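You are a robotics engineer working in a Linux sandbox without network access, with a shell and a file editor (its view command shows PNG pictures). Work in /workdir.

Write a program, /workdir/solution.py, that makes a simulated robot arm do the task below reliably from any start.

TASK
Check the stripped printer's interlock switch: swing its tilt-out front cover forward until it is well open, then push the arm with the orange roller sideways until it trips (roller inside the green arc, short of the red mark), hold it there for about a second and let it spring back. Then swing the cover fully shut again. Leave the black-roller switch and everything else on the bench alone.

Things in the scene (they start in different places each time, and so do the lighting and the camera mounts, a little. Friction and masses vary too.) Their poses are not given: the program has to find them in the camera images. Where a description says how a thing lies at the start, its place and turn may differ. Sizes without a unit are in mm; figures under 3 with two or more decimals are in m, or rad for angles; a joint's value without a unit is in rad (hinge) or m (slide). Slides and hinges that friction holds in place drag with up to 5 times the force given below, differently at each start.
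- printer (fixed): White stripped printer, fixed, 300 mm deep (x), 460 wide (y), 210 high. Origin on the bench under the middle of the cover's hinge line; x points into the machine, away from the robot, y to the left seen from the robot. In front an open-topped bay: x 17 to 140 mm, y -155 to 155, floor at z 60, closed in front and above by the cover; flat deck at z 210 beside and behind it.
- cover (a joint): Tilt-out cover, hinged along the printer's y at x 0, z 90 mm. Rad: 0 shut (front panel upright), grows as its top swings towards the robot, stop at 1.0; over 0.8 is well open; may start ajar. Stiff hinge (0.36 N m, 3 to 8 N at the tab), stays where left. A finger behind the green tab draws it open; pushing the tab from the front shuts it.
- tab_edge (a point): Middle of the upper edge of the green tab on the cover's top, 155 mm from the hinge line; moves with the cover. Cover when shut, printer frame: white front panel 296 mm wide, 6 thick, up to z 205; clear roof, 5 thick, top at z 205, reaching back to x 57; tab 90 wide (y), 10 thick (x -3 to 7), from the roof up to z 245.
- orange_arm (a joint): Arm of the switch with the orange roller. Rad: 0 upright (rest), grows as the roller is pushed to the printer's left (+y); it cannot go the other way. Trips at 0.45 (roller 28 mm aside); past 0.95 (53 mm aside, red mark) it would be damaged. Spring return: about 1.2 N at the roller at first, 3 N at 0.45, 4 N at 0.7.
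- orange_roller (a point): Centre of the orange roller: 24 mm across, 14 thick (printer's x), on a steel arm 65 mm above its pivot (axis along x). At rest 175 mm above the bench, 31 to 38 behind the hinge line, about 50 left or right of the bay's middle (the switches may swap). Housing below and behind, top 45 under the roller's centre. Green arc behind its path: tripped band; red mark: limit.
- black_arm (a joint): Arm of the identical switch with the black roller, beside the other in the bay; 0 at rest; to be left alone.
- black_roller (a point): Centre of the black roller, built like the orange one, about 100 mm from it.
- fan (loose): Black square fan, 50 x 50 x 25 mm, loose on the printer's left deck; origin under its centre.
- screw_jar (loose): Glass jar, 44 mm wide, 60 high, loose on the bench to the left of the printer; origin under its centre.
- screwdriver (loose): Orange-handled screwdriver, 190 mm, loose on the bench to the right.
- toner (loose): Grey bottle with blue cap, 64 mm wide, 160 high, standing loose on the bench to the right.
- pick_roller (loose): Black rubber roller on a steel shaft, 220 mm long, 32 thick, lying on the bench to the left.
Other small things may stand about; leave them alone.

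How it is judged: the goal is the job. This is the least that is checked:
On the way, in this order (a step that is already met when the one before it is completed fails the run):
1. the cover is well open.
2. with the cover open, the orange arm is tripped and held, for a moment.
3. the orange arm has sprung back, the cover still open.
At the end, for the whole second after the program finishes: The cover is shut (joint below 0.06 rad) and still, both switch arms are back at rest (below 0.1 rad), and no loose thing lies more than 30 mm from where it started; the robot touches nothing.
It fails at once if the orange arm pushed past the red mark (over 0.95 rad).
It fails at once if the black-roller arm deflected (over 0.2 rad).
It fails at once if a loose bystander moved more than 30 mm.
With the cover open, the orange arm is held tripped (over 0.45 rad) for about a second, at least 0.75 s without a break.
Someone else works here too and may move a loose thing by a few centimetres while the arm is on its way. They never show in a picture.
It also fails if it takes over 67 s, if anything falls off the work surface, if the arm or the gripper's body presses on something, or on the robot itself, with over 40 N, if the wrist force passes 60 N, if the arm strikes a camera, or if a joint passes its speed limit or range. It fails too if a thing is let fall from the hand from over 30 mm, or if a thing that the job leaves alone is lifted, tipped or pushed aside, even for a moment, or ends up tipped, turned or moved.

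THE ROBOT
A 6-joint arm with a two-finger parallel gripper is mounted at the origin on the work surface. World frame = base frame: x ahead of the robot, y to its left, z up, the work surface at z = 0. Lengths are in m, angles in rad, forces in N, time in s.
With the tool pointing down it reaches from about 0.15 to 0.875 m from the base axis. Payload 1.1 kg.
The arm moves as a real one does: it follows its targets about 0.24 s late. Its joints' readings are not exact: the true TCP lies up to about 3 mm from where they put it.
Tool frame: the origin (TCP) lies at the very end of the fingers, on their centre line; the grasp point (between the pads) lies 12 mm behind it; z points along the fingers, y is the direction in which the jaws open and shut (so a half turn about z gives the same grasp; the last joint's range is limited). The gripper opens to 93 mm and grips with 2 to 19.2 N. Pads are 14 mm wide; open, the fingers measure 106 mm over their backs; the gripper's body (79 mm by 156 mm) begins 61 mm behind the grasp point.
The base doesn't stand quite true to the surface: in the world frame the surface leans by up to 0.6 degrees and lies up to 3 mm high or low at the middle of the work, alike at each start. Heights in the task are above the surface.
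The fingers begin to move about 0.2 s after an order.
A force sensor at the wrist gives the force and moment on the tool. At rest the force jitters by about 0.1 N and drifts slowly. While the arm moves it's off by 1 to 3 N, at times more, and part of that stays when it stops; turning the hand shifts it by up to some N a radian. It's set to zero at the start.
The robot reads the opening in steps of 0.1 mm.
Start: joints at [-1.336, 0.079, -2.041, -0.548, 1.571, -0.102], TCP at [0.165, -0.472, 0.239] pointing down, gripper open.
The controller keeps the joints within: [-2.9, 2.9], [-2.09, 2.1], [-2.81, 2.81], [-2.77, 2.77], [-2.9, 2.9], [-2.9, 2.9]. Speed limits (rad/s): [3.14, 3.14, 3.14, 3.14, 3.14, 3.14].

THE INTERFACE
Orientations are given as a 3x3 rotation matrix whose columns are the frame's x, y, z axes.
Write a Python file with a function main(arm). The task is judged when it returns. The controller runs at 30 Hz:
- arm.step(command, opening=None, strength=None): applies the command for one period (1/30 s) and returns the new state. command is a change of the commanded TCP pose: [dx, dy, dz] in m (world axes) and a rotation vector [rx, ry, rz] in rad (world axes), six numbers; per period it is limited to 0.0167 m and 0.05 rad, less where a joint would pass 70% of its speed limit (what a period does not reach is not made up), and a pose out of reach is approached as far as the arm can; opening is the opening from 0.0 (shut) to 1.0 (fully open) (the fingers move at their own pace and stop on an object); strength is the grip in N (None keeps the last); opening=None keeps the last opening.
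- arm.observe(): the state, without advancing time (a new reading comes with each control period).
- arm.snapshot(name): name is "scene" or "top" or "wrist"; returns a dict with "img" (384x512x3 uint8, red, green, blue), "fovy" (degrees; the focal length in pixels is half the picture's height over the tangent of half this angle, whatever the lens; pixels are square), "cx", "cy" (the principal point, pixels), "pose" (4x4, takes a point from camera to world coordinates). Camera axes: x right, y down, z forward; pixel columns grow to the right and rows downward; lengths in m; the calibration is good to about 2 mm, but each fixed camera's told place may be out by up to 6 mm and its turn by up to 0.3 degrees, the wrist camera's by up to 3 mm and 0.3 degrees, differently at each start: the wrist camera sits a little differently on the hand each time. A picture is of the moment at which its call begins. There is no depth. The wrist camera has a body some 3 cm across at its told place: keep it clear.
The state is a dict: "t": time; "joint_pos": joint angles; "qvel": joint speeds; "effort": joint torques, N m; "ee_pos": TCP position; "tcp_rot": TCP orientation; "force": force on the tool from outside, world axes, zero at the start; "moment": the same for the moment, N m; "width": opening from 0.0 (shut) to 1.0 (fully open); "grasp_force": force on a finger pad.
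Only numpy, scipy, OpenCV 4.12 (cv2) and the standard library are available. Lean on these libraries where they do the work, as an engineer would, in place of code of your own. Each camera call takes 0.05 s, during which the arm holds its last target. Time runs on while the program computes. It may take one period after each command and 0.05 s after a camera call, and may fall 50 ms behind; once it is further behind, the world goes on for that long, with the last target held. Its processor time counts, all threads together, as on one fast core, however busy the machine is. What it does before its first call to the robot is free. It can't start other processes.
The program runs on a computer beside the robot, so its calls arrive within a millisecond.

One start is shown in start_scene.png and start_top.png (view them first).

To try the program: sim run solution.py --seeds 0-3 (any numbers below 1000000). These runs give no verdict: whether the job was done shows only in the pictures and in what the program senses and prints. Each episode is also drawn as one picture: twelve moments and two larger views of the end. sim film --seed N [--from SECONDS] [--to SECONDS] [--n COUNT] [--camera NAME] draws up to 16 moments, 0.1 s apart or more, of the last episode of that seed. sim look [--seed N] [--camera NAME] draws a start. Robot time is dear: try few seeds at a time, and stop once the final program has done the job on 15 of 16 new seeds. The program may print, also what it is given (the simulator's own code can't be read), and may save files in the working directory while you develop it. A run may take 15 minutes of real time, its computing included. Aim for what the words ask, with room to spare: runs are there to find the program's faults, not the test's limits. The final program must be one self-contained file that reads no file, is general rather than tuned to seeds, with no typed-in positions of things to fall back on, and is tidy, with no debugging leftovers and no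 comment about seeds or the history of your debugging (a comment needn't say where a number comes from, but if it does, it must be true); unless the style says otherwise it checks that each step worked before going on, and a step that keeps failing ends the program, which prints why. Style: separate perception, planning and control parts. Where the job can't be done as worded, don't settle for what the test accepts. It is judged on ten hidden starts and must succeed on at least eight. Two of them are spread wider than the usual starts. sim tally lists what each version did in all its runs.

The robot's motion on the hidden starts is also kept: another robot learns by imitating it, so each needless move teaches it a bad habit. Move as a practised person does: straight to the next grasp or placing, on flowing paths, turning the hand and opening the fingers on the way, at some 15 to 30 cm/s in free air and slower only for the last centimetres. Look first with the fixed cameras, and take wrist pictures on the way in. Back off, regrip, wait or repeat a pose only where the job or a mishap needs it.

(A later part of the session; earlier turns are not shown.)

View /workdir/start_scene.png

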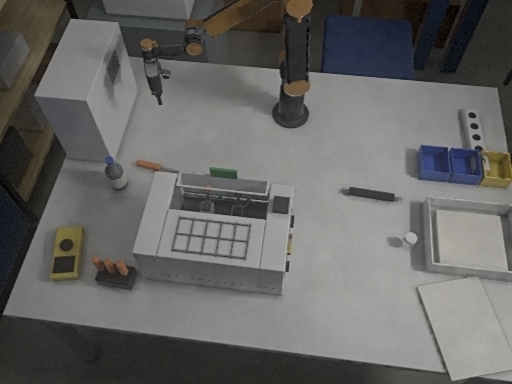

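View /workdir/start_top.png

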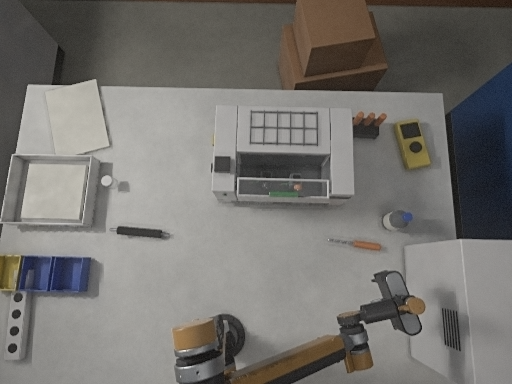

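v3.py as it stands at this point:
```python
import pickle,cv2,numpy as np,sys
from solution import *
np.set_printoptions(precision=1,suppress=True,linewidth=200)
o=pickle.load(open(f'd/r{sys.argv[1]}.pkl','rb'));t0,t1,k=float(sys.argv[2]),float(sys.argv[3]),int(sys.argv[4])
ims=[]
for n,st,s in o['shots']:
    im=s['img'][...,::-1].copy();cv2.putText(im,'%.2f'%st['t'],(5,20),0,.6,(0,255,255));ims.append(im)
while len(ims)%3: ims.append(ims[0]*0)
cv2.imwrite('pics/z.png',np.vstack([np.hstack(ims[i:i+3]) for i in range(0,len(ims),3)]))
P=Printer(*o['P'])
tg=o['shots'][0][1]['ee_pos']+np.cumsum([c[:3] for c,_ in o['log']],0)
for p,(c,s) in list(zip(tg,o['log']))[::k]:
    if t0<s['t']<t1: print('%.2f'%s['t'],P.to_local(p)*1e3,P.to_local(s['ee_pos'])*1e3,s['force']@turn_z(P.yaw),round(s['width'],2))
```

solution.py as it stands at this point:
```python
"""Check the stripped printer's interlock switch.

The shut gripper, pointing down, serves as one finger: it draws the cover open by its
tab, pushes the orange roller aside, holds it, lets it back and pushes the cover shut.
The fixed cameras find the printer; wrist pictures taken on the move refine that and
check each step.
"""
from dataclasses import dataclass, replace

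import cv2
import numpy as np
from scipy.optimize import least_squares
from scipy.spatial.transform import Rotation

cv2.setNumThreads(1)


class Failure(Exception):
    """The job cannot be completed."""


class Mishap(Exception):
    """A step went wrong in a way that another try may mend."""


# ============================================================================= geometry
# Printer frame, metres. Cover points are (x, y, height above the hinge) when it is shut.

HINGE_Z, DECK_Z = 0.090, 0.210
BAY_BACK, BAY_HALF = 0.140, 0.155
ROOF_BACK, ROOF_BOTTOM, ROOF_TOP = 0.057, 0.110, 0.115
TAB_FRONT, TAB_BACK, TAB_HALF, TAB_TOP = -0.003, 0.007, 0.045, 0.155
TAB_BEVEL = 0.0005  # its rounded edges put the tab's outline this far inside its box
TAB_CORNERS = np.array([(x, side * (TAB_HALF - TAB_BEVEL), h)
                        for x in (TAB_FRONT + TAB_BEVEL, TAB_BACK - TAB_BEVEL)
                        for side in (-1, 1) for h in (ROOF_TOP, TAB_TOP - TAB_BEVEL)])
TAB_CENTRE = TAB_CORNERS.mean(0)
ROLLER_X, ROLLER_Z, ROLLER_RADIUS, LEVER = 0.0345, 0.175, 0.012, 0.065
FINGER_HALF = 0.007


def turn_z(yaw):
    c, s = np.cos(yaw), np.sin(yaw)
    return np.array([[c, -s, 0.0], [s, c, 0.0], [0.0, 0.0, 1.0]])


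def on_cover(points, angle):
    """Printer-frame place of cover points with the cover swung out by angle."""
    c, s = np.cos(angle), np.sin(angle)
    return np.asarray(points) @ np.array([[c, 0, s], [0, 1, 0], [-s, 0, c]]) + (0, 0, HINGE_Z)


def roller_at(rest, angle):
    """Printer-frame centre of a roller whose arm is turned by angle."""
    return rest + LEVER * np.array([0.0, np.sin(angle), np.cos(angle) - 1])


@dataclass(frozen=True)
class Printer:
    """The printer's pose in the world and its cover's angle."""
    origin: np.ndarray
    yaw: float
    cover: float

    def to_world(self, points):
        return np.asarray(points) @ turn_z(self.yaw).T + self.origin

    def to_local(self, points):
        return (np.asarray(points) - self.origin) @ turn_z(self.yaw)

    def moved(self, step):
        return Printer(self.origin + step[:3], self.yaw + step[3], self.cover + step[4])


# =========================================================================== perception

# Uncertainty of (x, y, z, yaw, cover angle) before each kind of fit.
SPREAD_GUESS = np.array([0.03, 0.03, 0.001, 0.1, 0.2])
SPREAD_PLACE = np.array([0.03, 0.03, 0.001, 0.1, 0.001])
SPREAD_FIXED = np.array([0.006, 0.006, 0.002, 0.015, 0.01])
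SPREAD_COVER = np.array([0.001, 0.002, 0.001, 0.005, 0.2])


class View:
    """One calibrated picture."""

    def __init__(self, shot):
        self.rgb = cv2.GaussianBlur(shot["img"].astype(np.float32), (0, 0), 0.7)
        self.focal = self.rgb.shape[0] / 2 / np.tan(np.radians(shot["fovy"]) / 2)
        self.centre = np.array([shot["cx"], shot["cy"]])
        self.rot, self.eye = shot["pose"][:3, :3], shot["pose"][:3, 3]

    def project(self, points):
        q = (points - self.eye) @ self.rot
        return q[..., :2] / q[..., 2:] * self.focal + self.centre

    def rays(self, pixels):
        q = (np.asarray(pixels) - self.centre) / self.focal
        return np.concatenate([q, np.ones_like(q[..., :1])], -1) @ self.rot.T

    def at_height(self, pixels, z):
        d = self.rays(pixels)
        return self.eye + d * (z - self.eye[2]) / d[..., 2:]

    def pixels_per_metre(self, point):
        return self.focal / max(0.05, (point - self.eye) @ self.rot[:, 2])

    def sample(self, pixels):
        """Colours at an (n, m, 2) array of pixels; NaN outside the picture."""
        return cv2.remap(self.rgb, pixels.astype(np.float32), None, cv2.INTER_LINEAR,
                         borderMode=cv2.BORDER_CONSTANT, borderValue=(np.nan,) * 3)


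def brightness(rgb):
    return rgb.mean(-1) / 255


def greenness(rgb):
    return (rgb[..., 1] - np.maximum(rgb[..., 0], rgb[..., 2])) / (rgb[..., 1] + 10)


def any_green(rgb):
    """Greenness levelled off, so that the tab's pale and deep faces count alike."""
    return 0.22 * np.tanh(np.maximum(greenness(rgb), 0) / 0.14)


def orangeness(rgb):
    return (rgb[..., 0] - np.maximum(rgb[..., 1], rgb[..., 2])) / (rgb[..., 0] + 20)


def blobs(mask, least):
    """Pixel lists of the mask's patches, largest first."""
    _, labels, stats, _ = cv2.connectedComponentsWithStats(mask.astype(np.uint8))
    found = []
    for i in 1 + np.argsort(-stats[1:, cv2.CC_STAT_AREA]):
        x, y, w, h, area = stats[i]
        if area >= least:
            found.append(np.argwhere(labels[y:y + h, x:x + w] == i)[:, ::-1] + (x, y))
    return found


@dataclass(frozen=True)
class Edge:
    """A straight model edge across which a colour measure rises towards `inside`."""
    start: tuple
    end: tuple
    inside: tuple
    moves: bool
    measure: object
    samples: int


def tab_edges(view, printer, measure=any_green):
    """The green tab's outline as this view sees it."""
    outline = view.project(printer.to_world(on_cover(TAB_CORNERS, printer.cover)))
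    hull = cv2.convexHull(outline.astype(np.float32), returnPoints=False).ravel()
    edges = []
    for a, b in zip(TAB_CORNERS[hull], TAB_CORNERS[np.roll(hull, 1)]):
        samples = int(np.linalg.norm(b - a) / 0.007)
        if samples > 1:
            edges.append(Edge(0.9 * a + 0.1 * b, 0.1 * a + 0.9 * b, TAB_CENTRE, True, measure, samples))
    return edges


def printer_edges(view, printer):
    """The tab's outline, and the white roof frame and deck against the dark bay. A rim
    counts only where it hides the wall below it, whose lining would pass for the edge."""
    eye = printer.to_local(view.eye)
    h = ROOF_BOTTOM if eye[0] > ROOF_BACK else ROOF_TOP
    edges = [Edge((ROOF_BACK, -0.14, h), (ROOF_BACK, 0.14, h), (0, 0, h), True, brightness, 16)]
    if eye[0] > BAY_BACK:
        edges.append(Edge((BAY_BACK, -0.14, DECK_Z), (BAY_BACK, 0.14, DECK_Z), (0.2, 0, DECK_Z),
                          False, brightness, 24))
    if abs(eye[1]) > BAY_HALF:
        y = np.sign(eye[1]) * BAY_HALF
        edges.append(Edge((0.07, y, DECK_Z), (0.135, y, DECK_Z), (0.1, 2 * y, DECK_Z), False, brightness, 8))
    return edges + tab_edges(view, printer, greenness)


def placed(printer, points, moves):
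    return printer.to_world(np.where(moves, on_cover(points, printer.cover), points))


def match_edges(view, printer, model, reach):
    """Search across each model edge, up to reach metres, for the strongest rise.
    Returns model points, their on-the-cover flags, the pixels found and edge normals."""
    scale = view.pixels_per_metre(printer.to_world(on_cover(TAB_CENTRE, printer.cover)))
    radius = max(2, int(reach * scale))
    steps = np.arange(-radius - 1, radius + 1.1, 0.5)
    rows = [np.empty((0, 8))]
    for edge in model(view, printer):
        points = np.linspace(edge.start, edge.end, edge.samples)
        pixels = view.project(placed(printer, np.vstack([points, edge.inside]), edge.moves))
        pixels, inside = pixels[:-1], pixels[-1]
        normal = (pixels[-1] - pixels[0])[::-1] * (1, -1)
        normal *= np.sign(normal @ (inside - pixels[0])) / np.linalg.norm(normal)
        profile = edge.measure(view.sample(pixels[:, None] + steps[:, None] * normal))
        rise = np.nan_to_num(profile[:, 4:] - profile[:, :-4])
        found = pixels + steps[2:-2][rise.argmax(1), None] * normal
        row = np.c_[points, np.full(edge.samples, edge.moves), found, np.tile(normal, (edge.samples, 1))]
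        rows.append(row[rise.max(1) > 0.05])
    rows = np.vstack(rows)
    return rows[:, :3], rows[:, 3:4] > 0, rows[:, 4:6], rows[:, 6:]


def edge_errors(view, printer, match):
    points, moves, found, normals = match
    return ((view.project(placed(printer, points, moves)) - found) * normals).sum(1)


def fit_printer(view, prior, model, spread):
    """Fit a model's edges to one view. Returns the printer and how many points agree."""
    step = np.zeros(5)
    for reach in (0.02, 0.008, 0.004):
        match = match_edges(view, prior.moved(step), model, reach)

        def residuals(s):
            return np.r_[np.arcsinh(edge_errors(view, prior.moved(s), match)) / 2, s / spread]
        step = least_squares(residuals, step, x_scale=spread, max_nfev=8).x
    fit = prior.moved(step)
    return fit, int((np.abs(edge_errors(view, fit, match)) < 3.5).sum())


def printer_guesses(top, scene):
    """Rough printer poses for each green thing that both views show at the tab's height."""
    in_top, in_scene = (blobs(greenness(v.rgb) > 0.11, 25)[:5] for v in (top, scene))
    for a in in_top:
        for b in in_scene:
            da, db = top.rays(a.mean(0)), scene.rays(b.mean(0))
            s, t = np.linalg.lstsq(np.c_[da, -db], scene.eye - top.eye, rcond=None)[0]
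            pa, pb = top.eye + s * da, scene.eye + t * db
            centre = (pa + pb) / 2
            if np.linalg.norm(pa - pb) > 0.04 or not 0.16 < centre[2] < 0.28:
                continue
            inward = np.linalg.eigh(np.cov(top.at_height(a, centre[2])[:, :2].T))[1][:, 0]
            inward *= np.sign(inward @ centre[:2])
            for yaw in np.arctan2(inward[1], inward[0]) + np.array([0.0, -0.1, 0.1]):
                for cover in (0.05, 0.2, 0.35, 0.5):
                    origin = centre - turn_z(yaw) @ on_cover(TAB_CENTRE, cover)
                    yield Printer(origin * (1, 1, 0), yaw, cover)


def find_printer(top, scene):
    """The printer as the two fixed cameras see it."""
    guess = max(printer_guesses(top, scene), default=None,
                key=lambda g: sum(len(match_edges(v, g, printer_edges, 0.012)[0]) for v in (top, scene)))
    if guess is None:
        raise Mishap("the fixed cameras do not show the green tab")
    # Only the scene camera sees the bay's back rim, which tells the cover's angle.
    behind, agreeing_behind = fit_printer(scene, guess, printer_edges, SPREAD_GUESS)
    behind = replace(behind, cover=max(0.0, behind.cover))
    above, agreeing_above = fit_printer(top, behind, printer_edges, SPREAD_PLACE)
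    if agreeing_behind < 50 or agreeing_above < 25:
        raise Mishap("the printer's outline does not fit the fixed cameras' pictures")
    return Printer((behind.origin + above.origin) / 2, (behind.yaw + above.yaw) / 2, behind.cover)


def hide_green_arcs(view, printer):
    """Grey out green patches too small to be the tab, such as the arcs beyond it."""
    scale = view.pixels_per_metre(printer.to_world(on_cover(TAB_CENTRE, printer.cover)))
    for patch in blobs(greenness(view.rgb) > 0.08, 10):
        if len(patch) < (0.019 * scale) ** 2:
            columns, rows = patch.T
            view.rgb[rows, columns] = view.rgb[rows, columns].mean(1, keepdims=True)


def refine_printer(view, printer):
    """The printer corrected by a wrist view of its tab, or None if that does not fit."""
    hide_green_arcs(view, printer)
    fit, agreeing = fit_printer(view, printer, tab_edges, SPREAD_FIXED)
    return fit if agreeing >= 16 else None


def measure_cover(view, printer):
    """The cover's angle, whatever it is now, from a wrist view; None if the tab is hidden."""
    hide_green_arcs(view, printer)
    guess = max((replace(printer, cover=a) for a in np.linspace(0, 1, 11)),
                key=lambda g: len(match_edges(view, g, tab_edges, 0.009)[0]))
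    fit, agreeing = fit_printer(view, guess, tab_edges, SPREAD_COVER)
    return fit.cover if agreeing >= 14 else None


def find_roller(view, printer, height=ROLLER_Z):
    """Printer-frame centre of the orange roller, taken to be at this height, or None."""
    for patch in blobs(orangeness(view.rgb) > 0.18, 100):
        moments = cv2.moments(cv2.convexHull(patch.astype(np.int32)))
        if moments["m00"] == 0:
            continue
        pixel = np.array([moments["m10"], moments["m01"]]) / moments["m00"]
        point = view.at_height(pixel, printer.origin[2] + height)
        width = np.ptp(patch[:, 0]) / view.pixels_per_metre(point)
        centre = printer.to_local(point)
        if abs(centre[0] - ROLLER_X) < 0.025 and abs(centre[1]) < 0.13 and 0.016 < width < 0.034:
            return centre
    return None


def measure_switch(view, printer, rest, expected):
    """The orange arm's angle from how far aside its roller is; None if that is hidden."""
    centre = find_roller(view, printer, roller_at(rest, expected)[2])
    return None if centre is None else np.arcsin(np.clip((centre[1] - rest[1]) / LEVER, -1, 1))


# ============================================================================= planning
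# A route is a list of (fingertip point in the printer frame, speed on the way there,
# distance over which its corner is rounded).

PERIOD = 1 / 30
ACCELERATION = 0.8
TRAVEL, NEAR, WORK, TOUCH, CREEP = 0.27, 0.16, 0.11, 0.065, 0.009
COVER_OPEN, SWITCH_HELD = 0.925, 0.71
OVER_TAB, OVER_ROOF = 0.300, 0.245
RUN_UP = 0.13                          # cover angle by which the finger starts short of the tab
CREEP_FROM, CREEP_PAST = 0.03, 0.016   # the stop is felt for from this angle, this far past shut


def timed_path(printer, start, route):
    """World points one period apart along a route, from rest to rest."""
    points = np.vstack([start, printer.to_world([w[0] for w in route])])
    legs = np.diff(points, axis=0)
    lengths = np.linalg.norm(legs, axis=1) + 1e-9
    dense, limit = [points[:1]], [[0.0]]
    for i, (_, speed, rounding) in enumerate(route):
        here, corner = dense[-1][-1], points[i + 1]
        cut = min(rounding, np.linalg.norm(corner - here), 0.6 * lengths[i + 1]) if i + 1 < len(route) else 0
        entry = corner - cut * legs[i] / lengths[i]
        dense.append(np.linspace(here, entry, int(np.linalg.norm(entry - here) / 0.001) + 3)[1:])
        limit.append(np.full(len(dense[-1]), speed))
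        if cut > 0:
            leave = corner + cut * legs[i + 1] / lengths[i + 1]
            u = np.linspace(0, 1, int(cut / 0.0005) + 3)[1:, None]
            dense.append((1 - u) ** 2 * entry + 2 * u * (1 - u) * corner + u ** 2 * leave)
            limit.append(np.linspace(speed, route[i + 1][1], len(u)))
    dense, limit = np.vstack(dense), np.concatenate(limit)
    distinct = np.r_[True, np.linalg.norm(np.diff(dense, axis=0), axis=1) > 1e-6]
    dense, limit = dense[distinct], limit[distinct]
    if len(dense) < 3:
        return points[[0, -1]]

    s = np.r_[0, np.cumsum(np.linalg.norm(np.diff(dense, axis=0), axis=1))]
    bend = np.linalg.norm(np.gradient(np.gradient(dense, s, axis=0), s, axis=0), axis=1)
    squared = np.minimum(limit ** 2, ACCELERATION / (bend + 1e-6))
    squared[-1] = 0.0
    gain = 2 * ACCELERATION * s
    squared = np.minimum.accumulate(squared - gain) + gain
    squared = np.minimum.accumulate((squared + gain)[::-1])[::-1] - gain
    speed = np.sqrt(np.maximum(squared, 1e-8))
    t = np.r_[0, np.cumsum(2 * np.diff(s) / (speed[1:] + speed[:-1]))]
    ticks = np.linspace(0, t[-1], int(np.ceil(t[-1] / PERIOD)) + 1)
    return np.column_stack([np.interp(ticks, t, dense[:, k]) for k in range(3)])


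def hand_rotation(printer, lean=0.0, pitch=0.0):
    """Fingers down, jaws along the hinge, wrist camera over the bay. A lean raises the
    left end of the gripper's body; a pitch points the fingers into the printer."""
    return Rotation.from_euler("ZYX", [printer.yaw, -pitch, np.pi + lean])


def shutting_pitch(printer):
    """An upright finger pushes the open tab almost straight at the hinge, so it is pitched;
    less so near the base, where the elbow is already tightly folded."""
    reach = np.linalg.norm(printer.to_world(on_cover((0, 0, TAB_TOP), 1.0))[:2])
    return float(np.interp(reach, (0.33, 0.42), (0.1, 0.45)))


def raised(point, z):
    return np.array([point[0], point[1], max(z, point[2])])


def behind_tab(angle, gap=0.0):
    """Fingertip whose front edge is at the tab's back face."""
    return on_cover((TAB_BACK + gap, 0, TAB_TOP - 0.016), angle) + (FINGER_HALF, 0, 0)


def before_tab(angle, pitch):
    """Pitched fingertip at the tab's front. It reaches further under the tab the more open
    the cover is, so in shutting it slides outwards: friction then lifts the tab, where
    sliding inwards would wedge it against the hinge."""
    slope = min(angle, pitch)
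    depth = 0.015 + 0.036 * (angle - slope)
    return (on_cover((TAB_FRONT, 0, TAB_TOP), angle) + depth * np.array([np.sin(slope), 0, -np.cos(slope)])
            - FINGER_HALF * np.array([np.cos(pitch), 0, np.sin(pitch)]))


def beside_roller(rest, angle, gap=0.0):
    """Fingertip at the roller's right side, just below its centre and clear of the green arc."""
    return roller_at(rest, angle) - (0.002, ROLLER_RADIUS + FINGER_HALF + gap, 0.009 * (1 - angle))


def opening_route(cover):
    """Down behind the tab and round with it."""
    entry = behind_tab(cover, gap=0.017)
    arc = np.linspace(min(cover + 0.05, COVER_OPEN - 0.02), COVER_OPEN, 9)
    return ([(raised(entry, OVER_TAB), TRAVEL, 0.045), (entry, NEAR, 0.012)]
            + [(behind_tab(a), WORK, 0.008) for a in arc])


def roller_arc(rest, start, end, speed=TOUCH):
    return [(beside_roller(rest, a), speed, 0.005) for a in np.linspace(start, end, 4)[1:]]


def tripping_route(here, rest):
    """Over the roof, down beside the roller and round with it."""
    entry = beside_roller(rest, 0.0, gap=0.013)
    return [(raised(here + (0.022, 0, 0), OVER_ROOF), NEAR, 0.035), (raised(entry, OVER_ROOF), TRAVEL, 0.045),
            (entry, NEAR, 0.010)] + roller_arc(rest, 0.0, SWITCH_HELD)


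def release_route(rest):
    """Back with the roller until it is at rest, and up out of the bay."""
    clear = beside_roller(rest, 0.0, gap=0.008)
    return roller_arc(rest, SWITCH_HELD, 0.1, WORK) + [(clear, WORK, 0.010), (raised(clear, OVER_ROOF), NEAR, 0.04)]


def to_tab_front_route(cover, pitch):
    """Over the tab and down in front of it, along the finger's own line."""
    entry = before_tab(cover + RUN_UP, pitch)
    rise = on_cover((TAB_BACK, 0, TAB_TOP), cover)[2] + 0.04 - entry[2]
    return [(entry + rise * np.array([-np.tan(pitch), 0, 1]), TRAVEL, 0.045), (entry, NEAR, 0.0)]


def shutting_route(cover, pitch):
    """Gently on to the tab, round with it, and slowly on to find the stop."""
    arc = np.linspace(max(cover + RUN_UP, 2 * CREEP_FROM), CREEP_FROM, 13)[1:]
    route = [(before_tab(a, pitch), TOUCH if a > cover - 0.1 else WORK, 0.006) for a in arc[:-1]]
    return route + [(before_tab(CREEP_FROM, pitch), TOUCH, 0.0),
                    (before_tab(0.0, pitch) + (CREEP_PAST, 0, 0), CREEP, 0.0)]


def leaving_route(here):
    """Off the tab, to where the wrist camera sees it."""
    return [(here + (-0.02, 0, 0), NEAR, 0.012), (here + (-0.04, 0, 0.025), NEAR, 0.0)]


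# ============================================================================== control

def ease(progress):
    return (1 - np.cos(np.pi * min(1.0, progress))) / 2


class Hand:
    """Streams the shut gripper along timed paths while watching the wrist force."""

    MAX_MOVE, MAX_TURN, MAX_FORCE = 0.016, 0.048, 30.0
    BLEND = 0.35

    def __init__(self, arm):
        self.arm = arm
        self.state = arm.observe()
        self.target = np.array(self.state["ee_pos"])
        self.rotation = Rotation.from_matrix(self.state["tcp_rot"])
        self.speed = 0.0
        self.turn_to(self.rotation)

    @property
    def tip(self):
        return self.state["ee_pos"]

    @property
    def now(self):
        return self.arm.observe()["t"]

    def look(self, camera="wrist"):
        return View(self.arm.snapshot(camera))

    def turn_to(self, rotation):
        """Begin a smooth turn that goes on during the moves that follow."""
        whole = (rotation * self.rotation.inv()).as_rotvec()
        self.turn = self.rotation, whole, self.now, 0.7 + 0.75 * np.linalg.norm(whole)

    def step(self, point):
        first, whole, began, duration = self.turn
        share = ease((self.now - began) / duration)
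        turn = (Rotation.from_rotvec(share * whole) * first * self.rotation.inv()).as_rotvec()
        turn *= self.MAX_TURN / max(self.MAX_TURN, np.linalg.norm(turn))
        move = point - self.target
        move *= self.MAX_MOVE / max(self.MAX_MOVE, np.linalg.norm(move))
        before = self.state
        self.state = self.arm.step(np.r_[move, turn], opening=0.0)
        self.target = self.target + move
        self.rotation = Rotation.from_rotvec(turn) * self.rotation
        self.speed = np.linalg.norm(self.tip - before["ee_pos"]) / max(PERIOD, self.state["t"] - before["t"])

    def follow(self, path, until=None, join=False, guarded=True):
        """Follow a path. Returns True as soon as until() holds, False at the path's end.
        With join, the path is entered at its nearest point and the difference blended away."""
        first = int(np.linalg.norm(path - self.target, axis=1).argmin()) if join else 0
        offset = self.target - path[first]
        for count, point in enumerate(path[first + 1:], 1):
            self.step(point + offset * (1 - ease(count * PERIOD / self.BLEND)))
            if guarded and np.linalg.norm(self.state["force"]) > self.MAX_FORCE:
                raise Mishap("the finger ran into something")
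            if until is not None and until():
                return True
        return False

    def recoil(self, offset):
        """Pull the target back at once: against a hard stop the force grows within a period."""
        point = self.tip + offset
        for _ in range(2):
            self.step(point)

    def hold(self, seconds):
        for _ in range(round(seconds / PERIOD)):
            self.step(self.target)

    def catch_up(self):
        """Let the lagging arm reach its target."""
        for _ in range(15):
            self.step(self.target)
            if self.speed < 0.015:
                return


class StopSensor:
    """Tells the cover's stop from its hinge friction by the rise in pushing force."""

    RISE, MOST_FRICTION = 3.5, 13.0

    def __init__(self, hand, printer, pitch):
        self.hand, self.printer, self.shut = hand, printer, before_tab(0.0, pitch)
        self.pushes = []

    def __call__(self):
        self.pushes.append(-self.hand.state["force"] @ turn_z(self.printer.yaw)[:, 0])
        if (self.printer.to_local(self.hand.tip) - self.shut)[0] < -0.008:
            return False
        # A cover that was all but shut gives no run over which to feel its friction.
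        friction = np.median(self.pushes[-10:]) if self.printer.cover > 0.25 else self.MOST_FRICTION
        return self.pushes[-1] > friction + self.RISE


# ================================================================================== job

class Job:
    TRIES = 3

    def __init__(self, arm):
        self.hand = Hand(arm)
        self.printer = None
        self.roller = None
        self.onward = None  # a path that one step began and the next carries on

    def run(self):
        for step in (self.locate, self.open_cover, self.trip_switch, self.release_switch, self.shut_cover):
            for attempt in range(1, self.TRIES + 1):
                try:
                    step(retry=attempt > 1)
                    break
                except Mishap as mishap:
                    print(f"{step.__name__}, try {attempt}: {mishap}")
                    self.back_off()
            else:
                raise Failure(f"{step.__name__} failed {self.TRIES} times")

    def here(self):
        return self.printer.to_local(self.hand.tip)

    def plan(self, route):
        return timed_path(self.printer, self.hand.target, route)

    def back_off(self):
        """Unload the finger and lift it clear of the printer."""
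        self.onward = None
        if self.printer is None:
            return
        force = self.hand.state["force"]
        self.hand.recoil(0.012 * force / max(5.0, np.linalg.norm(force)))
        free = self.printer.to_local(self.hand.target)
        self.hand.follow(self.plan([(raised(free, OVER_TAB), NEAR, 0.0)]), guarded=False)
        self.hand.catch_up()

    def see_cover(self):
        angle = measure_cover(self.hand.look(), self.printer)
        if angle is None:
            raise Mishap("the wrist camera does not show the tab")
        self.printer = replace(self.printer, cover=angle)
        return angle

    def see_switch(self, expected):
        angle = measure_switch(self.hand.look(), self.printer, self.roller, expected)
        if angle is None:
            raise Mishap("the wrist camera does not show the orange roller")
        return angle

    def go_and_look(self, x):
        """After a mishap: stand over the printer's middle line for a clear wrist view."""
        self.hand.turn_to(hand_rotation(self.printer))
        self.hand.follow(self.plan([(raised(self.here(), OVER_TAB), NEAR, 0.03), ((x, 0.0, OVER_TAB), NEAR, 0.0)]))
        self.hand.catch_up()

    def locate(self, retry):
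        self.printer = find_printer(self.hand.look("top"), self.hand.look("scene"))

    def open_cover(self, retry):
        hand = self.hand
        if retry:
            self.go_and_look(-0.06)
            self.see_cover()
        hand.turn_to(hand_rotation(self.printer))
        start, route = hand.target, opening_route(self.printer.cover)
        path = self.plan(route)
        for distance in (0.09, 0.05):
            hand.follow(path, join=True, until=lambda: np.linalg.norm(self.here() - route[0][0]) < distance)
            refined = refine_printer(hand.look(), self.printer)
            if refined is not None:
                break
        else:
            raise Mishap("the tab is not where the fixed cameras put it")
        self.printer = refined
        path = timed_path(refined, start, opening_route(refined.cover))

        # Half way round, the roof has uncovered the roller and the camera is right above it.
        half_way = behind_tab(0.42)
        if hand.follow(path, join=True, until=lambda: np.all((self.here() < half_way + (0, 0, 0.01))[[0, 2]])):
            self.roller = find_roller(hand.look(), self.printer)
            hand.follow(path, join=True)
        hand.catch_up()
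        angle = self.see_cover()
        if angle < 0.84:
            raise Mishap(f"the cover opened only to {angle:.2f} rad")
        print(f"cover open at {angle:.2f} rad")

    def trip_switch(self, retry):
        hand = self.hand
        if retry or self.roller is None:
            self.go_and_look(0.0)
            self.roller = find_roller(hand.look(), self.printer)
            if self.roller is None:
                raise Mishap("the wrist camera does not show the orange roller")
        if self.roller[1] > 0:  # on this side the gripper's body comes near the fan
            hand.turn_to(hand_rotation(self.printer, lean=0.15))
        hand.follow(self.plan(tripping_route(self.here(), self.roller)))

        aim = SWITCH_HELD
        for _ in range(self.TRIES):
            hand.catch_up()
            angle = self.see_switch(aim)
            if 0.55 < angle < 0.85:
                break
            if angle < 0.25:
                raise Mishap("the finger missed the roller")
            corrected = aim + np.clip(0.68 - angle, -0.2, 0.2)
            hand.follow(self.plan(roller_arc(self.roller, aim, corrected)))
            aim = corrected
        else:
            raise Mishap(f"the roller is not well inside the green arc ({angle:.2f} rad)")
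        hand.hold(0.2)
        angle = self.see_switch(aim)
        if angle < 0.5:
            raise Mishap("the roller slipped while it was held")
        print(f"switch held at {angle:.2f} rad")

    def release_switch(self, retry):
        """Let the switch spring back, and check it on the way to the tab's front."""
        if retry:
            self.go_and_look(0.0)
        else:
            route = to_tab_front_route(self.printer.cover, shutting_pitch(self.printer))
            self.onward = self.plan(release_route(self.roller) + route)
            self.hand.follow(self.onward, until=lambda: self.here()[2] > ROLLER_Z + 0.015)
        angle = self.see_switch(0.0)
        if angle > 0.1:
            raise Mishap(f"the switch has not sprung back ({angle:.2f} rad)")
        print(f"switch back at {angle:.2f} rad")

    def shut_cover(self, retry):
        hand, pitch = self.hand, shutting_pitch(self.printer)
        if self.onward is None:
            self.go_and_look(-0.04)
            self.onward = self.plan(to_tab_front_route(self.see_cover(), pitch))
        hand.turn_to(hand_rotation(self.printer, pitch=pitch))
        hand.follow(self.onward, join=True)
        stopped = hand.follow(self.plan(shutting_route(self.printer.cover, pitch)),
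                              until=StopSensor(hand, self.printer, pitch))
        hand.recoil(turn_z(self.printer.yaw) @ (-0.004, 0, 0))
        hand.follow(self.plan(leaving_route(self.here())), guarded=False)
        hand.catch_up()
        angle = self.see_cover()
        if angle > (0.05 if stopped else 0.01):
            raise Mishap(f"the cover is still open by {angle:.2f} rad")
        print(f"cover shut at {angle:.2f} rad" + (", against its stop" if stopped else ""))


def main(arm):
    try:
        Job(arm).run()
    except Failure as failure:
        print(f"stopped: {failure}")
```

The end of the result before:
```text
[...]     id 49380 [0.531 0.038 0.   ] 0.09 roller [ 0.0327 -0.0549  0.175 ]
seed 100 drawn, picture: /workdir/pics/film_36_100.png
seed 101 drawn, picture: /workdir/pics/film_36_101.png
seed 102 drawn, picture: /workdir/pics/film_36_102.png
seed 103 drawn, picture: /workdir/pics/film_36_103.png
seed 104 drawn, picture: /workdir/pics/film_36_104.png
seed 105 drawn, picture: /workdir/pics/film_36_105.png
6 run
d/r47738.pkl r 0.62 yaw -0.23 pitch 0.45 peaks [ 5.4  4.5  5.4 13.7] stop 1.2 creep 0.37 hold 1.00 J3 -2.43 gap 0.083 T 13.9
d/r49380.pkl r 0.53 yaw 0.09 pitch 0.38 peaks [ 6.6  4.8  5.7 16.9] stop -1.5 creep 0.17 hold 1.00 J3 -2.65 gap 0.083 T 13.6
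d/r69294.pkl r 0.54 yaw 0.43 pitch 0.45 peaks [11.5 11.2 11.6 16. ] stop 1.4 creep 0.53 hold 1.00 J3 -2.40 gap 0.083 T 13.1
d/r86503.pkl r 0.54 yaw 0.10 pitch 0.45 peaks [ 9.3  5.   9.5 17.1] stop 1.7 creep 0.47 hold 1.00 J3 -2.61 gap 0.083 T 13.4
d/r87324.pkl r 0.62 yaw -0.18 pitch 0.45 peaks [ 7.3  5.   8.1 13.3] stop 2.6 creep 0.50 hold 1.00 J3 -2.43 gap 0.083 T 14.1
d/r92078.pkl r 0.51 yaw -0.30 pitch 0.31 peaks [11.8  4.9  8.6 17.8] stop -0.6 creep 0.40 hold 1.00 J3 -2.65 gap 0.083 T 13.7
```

```bash
cd /workdir; python3 v3.py 69294 2.2 9.5 2
```

View /workdir/pics/z.png

View /workdir/pics/film_36_103.png

```text
2.25 [ 11.7   0.4 267.1] [ -9.7  -3.9 290.4] [ 0.5 -0.5  0.8] 0.0
2.32 [ 12.1   0.1 256.4] [ -2.3  -2.6 285.8] [ 0.1  0.7 -0.2] 0.0
2.38 [ 12.1   0.  245.9] [  3.4  -2.1 279.3] [ 0.1 -0.4  0.2] 0.0
2.45 [ 11.3   0.  237.6] [  7.2  -1.9 270.9] [-0.   0.4 -0.1] 0.0
2.52 [  7.9   0.  232.4] [  9.2  -1.6 261.5] [-0.1  1.2 -0.7] 0.0
2.58 [  1.6   0.  229.7] [  9.9  -1.3 252.4] [ 0.5  1.8 -0.8] 0.0
2.65 [ -5.6   0.  228.7] [  9.2  -0.7 244.7] [ 0.4  1.1 -0.8] 0.0
2.72 [-12.8   0.  227.6] [  6.4  -0.3 238.8] [-0.  -0.1 -0.4] 0.0
2.78 [-20.    0.  226.4] [  1.8  -0.2 234.2] [0.5 0.  0. ] 0.0
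2.85 [-27.1   0.  224.8] [ -3.3  -0.3 231.5] [ 6.2 -1.4  2.1] 0.0
2.92 [-34.1   0.  222.8] [ -7.8  -0.4 231.1] [6.7 1.1 2.8] 0.0
2.98 [-41.    0.  220.5] [-13.9  -0.4 230.3] [6.9 2.6 5.2] 0.0
3.05 [-47.8  -0.  217.8] [-20.3  -0.5 229.1] [5.9 4.7 5.8] 0.0
3.12 [-54.4  -0.  214.7] [-27.   -0.6 227.5] [5.1 5.8 7.6] 0.0
3.18 [-60.8   0.  211.3] [-33.7  -0.7 225.5] [4.  4.7 8. ] 0.0
3.25 [-67.1  -0.  207.6] [-40.5  -0.9 223.1] [4.6 4.7 9.3] 0.0
3.37 [-73.2  -0.  203.6] [-52.3  -1.2 217.8] [3.4 4.7 8.6] 0.0
3.43 [-79.   -0.  199.2] [-58.1  -1.3 214.8] [2.7 4.8 9.9] 0.0
3.50 [-84.6  -0.  194.6] [-63.2  -1.4 211.8] [2.7 4.7 9.9] 0.0
3.57 [-90.   -0.  189.6] [-68.5  -1.5 208.4] [2.4 5.1 9.9] 0.0
3.63 [-95.   -0.  184.4] [-73.9  -1.6 204.5] [ 1.7  4.4 10.3] 0.0
3.70 [-98.6  -0.  180.5] [-79.5  -1.7 200.1] [1.3 5.3 8.6] 0.0
3.77 [-99.8  -0.  179.2] [-84.7  -1.7 195.9] [1.8 3.5 7.3] 0.0
3.83 [-99.8  -0.  179.2] [-89.2  -1.6 192. ] [2.2 3.1 6.5] 0.0
3.90 [-99.8  -0.  179.2] [-92.5  -1.6 188.8] [2.1 2.6 6. ] 0.0
3.97 [-99.8  -0.  179.2] [-94.6  -1.5 186.6] [2.8 2.3 6. ] 0.0
4.03 [-99.8  -0.  179.2] [-95.9  -1.5 185.4] [3.4 2.1 4.9] 0.0
4.10 [-99.8  -0.  179.2] [-96.6  -1.5 184.6] [3.8 2.2 4.9] 0.0
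4.22 [-99.2  -0.  180.9] [-97.1  -1.5 184. ] [3.8 1.9 5.1] 0.0
4.28 [-97.3  -0.1 185.8] [-97.3  -1.5 183.9] [4.1 1.8 4.7] 0.0
4.35 [-94.2  -0.3 193.9] [-97.7  -1.3 183.6] [ 5.  -1.7  3.2] 0.0
4.42 [-90.4  -0.6 203.7] [-97.9  -1.  184. ] [ 4.4 -2.   0.8] 0.0
4.48 [-86.6  -0.8 213.5] [-98.6  -0.1 185.7] [ 0.1 -0.1 -1.2] 0.0
4.55 [-81.6  -0.8 223.5] [-97.   -0.1 190.9] [-0.3  0.5 -0.7] 0.0
4.62 [-73.8  -0.4 233. ] [-93.8  -0.7 198.7] [-0.3  0.9 -0. ] 0.0
4.68 [-64.    0.7 239.8] [-89.7  -1.2 207.5] [-0.6  0.3 -1. ] 0.0
4.75 [-52.    2.3 243.9] [-84.1  -1.5 216.5] [-0.2 -0.6  0.2] 0.0
4.82 [-37.1   4.6 245. ] [-76.9  -1.3 225.3] [-0.2 -0.2  0.1] 0.0
4.88 [-19.7   7.5 245. ] [-67.7  -0.8 232.9] [-0.5 -0.6 -0.8] 0.0
4.95 [ -3.1  10.2 244.6] [-56.4   0.5 237.9] [-1.9 -0.  -0.8] 0.0
5.02 [  9.9  12.3 241.6] [-43.    2.3 240.9] [-1.3  0.3  1. ] 0.0
5.08 [ 19.5  13.9 236.2] [-28.6   4.4 242.3] [-1.  -1.4  1.3] 0.0
5.15 [ 26.5  15.1 228.4] [-14.7   6.6 241.9] [-0.6 -0.4  0.4] 0.0
5.22 [ 31.2  15.8 217.7] [ -2.4   8.8 239.4] [1.5 0.2 0.3] 0.0
5.28 [ 33.1  16.1 206.3] [  7.9  10.8 234.6] [-0.  -0.3  0.7] 0.0
5.35 [ 33.3  16.2 195.6] [ 16.   12.2 227.8] [-0.1  0.8  1.1] 0.0
5.42 [ 33.3  16.2 185.1] [ 22.3  13.  219.6] [1.3 0.7 0.4] 0.0
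5.48 [ 33.3  16.2 175.6] [ 26.5  13.3 210.7] [ 0.2 -0.6  0.5] 0.0
5.55 [ 33.3  17.8 169.7] [ 28.7  13.7 200.7] [ 1.1 -0.2  0.1] 0.0
5.62 [ 33.3  21.8 166.7] [ 29.9  14.2 191. ] [-0.7 -0.1  0. ] 0.0
5.68 [ 33.3  26.7 166.1] [ 30.5  15.2 182.5] [-0.3  0.3 -0.2] 0.0
5.75 [ 33.3  31.  166.2] [ 31.   17.4 176.2] [ 0.   0.7 -0.1] 0.0
5.82 [ 33.3  35.3 166.2] [ 31.5  20.7 172.2] [-0.4 -0.2 -0.6] 0.0
5.88 [ 33.3  39.6 166.3] [ 32.1  24.4 169.6] [ 0.5  0.5 -0.5] 0.0
5.95 [ 33.3  43.8 166.1] [ 32.4  28.6 167.7] [ 0.1  0.4 -0. ] 0.0
6.02 [ 33.3  48.1 165.5] [ 32.7  32.7 167.1] [-0.4 -1.6  0.4] 0.0
6.08 [ 33.3  52.3 164.6] [ 33.   36.3 167.4] [-0.9 -1.8  1.7] 0.0
6.15 [ 33.3  56.4 163.6] [ 33.2  40.2 167.4] [-0.9 -1.6  1.8] 0.0
6.22 [ 33.3  60.5 162.1] [ 33.4  44.5 167. ] [-0.7 -2.   2.5] 0.0
6.28 [ 33.3  64.3 160.3] [ 33.5  48.8 166.3] [-0.5 -1.9  2. ] 0.0
6.35 [ 33.3  68.2 158.4] [ 33.6  53.1 165.2] [ 0.2 -2.   1.6] 0.0
6.42 [ 33.3  71.  157. ] [ 33.6  57.2 163.8] [-0.1 -2.2  2. ] 0.0
6.48 [ 33.3  71.6 156.7] [ 33.6  61.2 162.1] [ 0.8 -2.5  2.1] 0.0
6.55 [ 33.3  71.6 156.7] [ 33.5  64.6 160.6] [ 0.4 -2.4  2. ] 0.0
6.62 [ 33.3  71.6 156.7] [ 33.5  67.1 159.5] [ 0.1 -2.8  1.9] 0.0
6.68 [ 33.3  71.6 156.7] [ 33.5  68.5 158.8] [ 0.2 -2.9  2.5] 0.0
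6.75 [ 33.3  71.6 156.7] [ 33.5  69.4 158.4] [ 0.1 -3.1  2.6] 0.0
6.87 [ 33.3  71.6 156.7] [ 33.5  70.2 158. ] [ 0.8 -2.8  2.7] 0.0
6.93 [ 33.3  71.6 156.7] [ 33.5  70.4 157.9] [ 1.2 -2.9  2.5] 0.0
7.00 [ 33.3  71.6 156.7] [ 33.5  70.6 157.8] [ 1.3 -3.1  2.5] 0.0
7.12 [ 33.3  70.  157.5] [ 33.5  70.7 157.7] [ 1.4 -2.9  2.7] 0.0
7.18 [ 33.3  65.3 160. ] [ 33.5  70.7 157.7] [ 1.5 -2.9  2.6] 0.0
7.25 [ 33.3  58.6 162.9] [ 33.4  70.7 157.8] [ 2.9 -3.3  1. ] 0.0
7.32 [ 33.3  51.5 164.9] [ 33.3  69.  158.8] [ 6.5 -7.2 -5.6] 0.0
7.38 [ 33.3  44.3 166. ] [ 33.3  65.5 160.3] [ 5.5 -5.  -4.7] 0.0
7.45 [ 33.3  37.  166.4] [ 33.2  60.7 161.9] [ 3.6 -3.2 -3.6] 0.0
7.52 [ 33.3  29.7 166.4] [ 33.   55.  163.4] [ 2.6 -2.1 -2.6] 0.0
7.58 [ 33.3  24.2 168. ] [ 32.8  48.4 164.4] [ 0.2 -2.4 -2.5] 0.0
7.65 [ 33.3  21.5 172.3] [ 32.7  41.3 165.2] [-0.2 -1.7 -1.5] 0.0
7.72 [ 33.3  21.2 180.2] [ 32.7  34.8 166.5] [-0.1 -1.3 -2.1] 0.0
7.78 [ 33.3  21.2 190.7] [ 32.9  29.7 169.1] [ 0.4 -0.8  0.2] 0.0
7.85 [ 33.3  21.2 201.3] [ 33.   26.3 173.1] [-0.1  0.7  0.5] 0.0
7.92 [ 33.   21.1 212.1] [ 33.   24.2 179.3] [-0.6  0.4  0.6] 0.0
7.98 [ 30.5  20.9 223.5] [ 33.2  22.8 187.8] [ 0.7 -0.   0.3] 0.0
8.10 [ 25.3  20.4 232.5] [ 32.4  21.4 204.9] [-0.8 -0.7  0.1] 0.0
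8.17 [ 17.8  19.6 238.6] [ 31.2  20.8 214.1] [-0.6 -0.4  0.2] 0.0
8.23 [  7.4  18.5 242.3] [ 28.7  20.4 221.6] [-0.  -0.6  0.1] 0.0
8.30 [ -6.8  17.  243.1] [ 24.3  19.6 228.6] [-0.4 -0.1 -0.4] 0.0
8.37 [-24.2  15.2 242.3] [ 17.8  18.2 235. ] [-0.6 -0.7  1.5] 0.0
8.43 [-42.1  13.4 241.4] [  7.7  17.2 238.8] [ 0.7 -0.6  0.9] 0.0
8.50 [-59.9  11.5 240.6] [ -4.9  15.6 240.9] [1.2 0.4 1.1] 0.0
8.57 [-77.8   9.7 239.7] [-19.6  13.8 241.9] [-0.6  1.3  0.4] 0.0
8.63 [-95.6   7.8 238.9] [-35.7  11.9 242.1] [ 1.  -0.8 -0.8] 0.0
8.70 [-113.5    5.9  238. ] [-52.6   9.9 241.9] [ 0.4 -0.7 -0.3] 0.0
8.77 [-130.     4.2  237.1] [-70.    7.9 241.3] [ 0.2  0.4 -0.2] 0.0
8.83 [-142.7    2.8  234.6] [-87.6   6.  240.6] [-0.2  0.7 -1.3] 0.0
8.90 [-151.     1.7  230. ] [-104.6    4.1  239.8] [0.1 1.7 1.2] 0.0
8.97 [-155.6    1.   223.9] [-119.8    2.5  238.2] [-0.3  2.   1.2] 0.0
9.03 [-157.2    0.4  215.6] [-132.3    1.1  235.5] [ 0.3 -0.2  0.8] 0.0
9.10 [-155.2    0.1  204.7] [-141.8    0.   231.4] [0.1 0.9 0.2] 0.0
9.17 [-151.    -0.   194.4] [-148.    -0.9  226.2] [-0.6  1.1 -0.9] 0.0
9.23 [-146.4   -0.   184.8] [-151.    -1.6  219.1] [-0.1 -0.3 -0.1] 0.0
9.30 [-141.8   -0.   175.2] [-151.3   -2.   210.5] [-0.1  0.3  0.8] 0.0
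9.37 [-137.1   -0.   165.6] [-149.8   -2.4  201.3] [-0.1  0.5 -0.6] 0.0
9.43 [-132.5   -0.   156. ] [-147.3   -2.8  192. ] [-0.6  0.2 -0.6] 0.0
```

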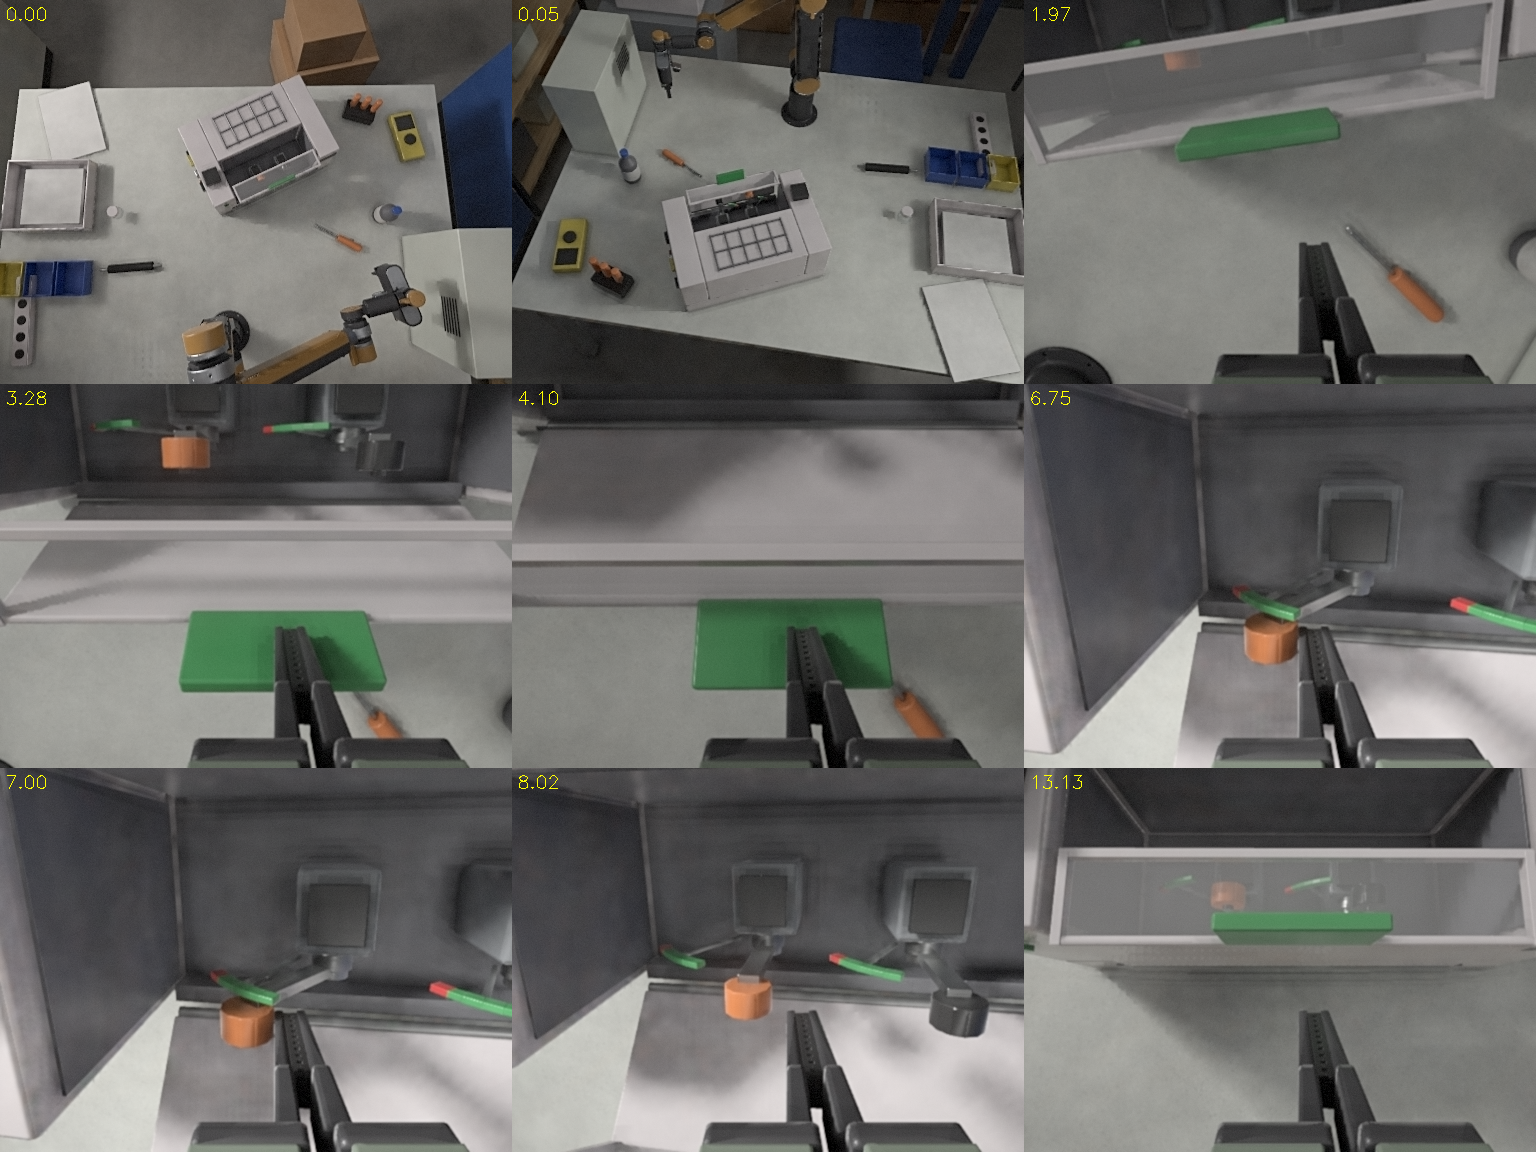

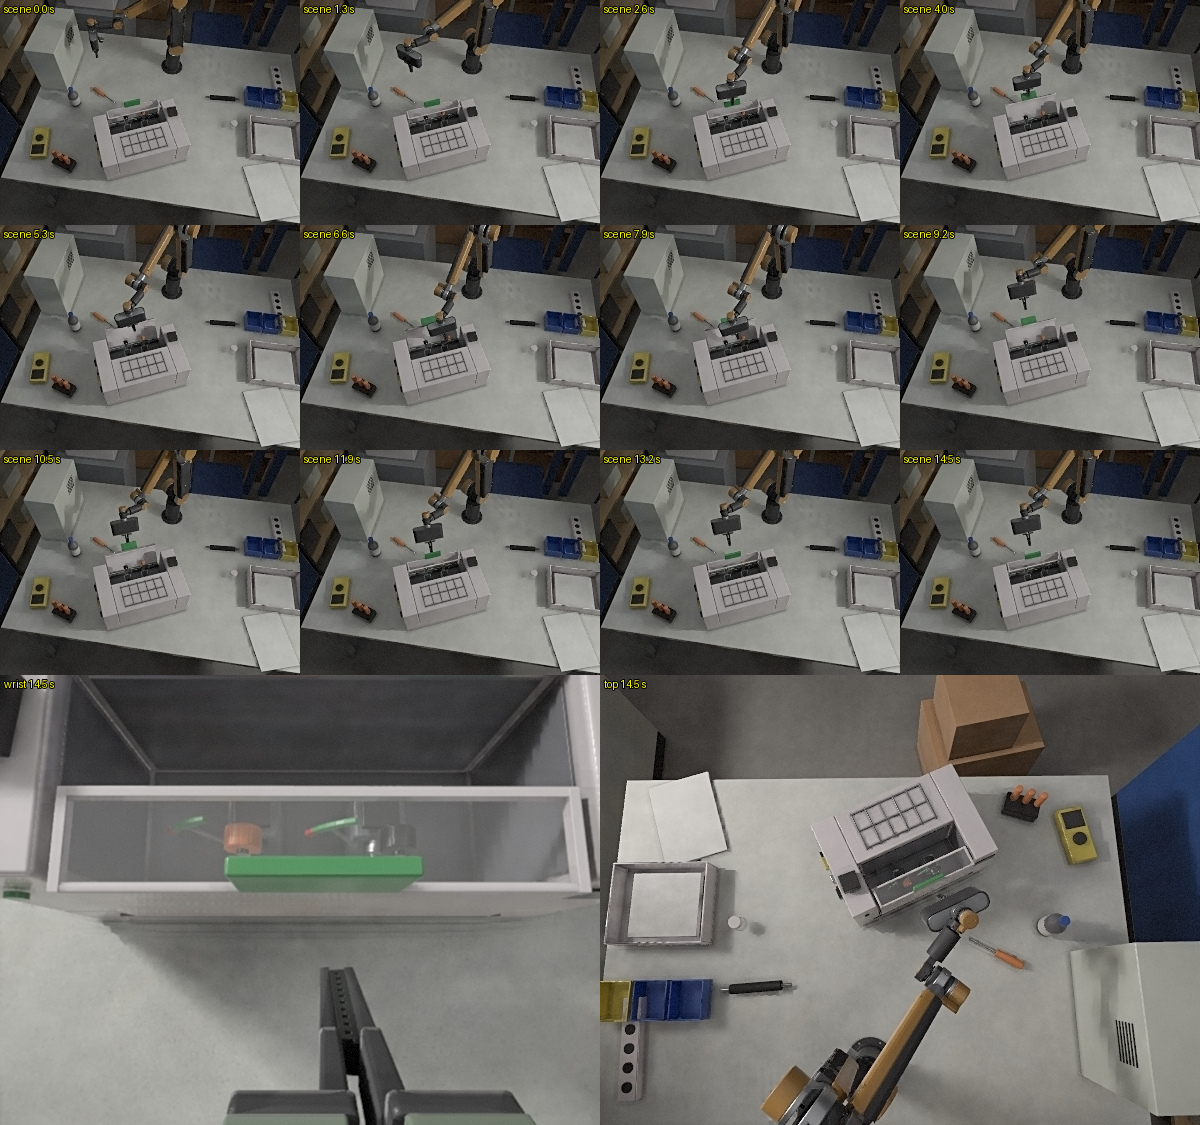

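```bash
cd /workdir; sed -i 's/COVER_OPEN, SWITCH_HELD = 0.925, 0.71/COVER_OPEN, SWITCH_HELD = 0.935, 0.73/; s/CREEP_FROM, CREEP_PAST = 0.03, 0.016/CREEP_FROM, CREEP_PAST = 0.04, 0.016/; s/hand.hold(0.2)/hand.hold(0.3)/' solution.py
cat solution.py - > per.py <<'E'
def main(arm):
    t,s=View(arm.snapshot('top')),View(arm.snapshot('scene'))
    try:
        P=find_printer(t,s)
        a,n=fit_printer(s,P,printer_edges,SPREAD_GUESS);b,m=fit_printer(t,P,printer_edges,SPREAD_PLACE)
        print('x %.3f y %.3f yaw %.2f cover %.2f'%(*P.origin[:2],P.yaw,P.cover),n,m,'d %.0f'%(np.linalg.norm(a.origin-b.origin)*1e3),[[len(p) for p in blobs(greenness(v.rgb)>.11,25)] for v in(t,s)])
    except Mishap as e: print('FAIL',e)
E
sim run per.py --seeds 200-239 | grep -v -e peaks -e printed -e drawn | paste - -
```

```text
seed 200: ran (1.4 s)	    x 0.513 y 0.157 yaw -0.21 cover 0.06 74 58 d 2 [[163], [288]]
seed 201: ran (1.4 s)	    x 0.572 y 0.020 yaw -0.23 cover 0.04 81 58 d 2 [[180], [299]]
seed 202: ran (1.4 s)	    x 0.483 y 0.031 yaw -0.23 cover 0.12 82 58 d 9 [[104], [270]]
seed 203: ran (1.4 s)	    x 0.568 y -0.097 yaw 0.13 cover 0.16 74 50 d 14 [[124], [298]]
seed 204: ran (1.4 s)	    x 0.630 y -0.020 yaw 0.04 cover 0.11 74 50 d 9 [[155], [276, 30]]
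seed 205: ran (1.4 s)	    x 0.626 y -0.060 yaw -0.15 cover 0.13 82 50 d 11 [[131], [279]]
seed 206: ran (1.4 s)	    x 0.626 y 0.019 yaw 0.04 cover 0.14 74 50 d 1 [[114], [231]]
seed 207: ran (1.4 s)	    x 0.556 y -0.093 yaw 0.34 cover 0.07 82 50 d 4 [[174], [277]]
seed 208: ran (1.4 s)	    x 0.544 y 0.146 yaw 0.00 cover 0.13 74 58 d 7 [[117], [253]]
seed 209: ran (1.4 s)	    x 0.550 y 0.004 yaw 0.10 cover 0.10 74 50 d 22 [[137], [348]]
seed 210: ran (1.4 s)	    x 0.520 y 0.036 yaw -0.29 cover 0.14 82 56 d 15 [[87], [267]]
seed 211: ran (1.4 s)	    x 0.583 y 0.038 yaw 0.25 cover 0.12 82 50 d 2 [[136], [260]]
seed 212: ran (1.4 s)	    x 0.623 y -0.131 yaw -0.06 cover 0.01 82 50 d 12 [[159], [252]]
seed 213: ran (1.4 s)	    x 0.502 y 0.071 yaw 0.19 cover 0.13 82 49 d 11 [[98], [301]]
seed 214: ran (1.4 s)	    x 0.487 y 0.094 yaw 0.18 cover 0.02 82 50 d 5 [[142], [254]]
seed 215: ran (1.4 s)	    x 0.631 y -0.096 yaw 0.17 cover 0.05 74 50 d 7 [[197], [284]]
seed 216: ran (1.4 s)	    x 0.539 y 0.065 yaw 0.15 cover 0.07 82 50 d 7 [[188], [306]]
seed 217: ran (1.4 s)	    x 0.581 y -0.004 yaw 0.14 cover 0.14 74 50 d 4 [[142], [295]]
seed 218: ran (1.4 s)	    x 0.616 y 0.057 yaw -0.07 cover 0.07 74 58 d 10 [[156], [266]]
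seed 219: ran (1.4 s)	    x 0.611 y -0.041 yaw 0.25 cover 0.07 74 49 d 5 [[126], [191]]
seed 220: ran (1.4 s)	    x 0.628 y -0.068 yaw 0.21 cover 0.12 74 50 d 5 [[128], [279]]
seed 221: ran (1.4 s)	    x 0.562 y -0.055 yaw -0.28 cover 0.15 82 49 d 13 [[122], [311]]
seed 222: ran (1.4 s)	    x 0.512 y 0.018 yaw 0.40 cover 0.12 82 50 d 3 [[107], [285]]
seed 223: ran (1.4 s)	    x 0.579 y -0.060 yaw -0.34 cover 0.01 82 50 d 6 [[168], [233]]
seed 224: ran (1.4 s)	    x 0.529 y 0.047 yaw -0.22 cover 0.17 82 54 d 6 [[113], [304]]
seed 225: ran (1.4 s)	    x 0.543 y -0.009 yaw -0.62 cover 0.14 82 56 d 2 [[98], [243]]
seed 226: ran (1.4 s)	    x 0.504 y 0.184 yaw 0.03 cover 0.15 82 54 d 12 [[109], [301]]
seed 227: ran (1.4 s)	    x 0.551 y 0.114 yaw -0.09 cover 0.03 74 58 d 5 [[146], [237]]
seed 228: ran (1.4 s)	    x 0.518 y -0.049 yaw 0.25 cover 0.02 74 50 d 9 [[200], [245]]
seed 229: ran (1.4 s)	    x 0.562 y 0.165 yaw -0.36 cover 0.19 74 55 d 8 [[87], [296]]
seed 230: ran (1.4 s)	    x 0.502 y -0.003 yaw -0.21 cover 0.14 82 56 d 6 [[125], [300]]
seed 231: ran (1.4 s)	    x 0.603 y 0.048 yaw 0.17 cover 0.19 74 50 d 10 [[98], [291]]
seed 232: ran (1.4 s)	    x 0.525 y -0.019 yaw -0.16 cover 0.08 81 50 d 2 [[101], [230]]
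seed 233: ran (1.4 s)	    x 0.517 y 0.066 yaw 0.21 cover 0.08 82 50 d 13 [[131], [242]]
seed 234: ran (1.4 s)	    x 0.549 y 0.119 yaw -0.19 cover 0.02 74 58 d 14 [[145], [261]]
seed 235: ran (1.4 s)	    x 0.515 y -0.038 yaw -0.32 cover 0.04 81 50 d 16 [[131], [204]]
seed 236: ran (1.4 s)	    x 0.590 y -0.184 yaw 0.29 cover 0.11 74 50 d 8 [[167], [338]]
seed 237: ran (1.4 s)	    x 0.544 y -0.013 yaw -0.09 cover 0.13 74 50 d 8 [[133], [293]]
seed 238: ran (1.4 s)	    x 0.498 y 0.015 yaw 0.03 cover 0.15 74 46 d 11 [[122], [280]]
seed 239: ran (1.4 s)	    x 0.487 y -0.079 yaw 0.24 cover 0.09 74 50 d 1 [[148], [284]]
40 run
```

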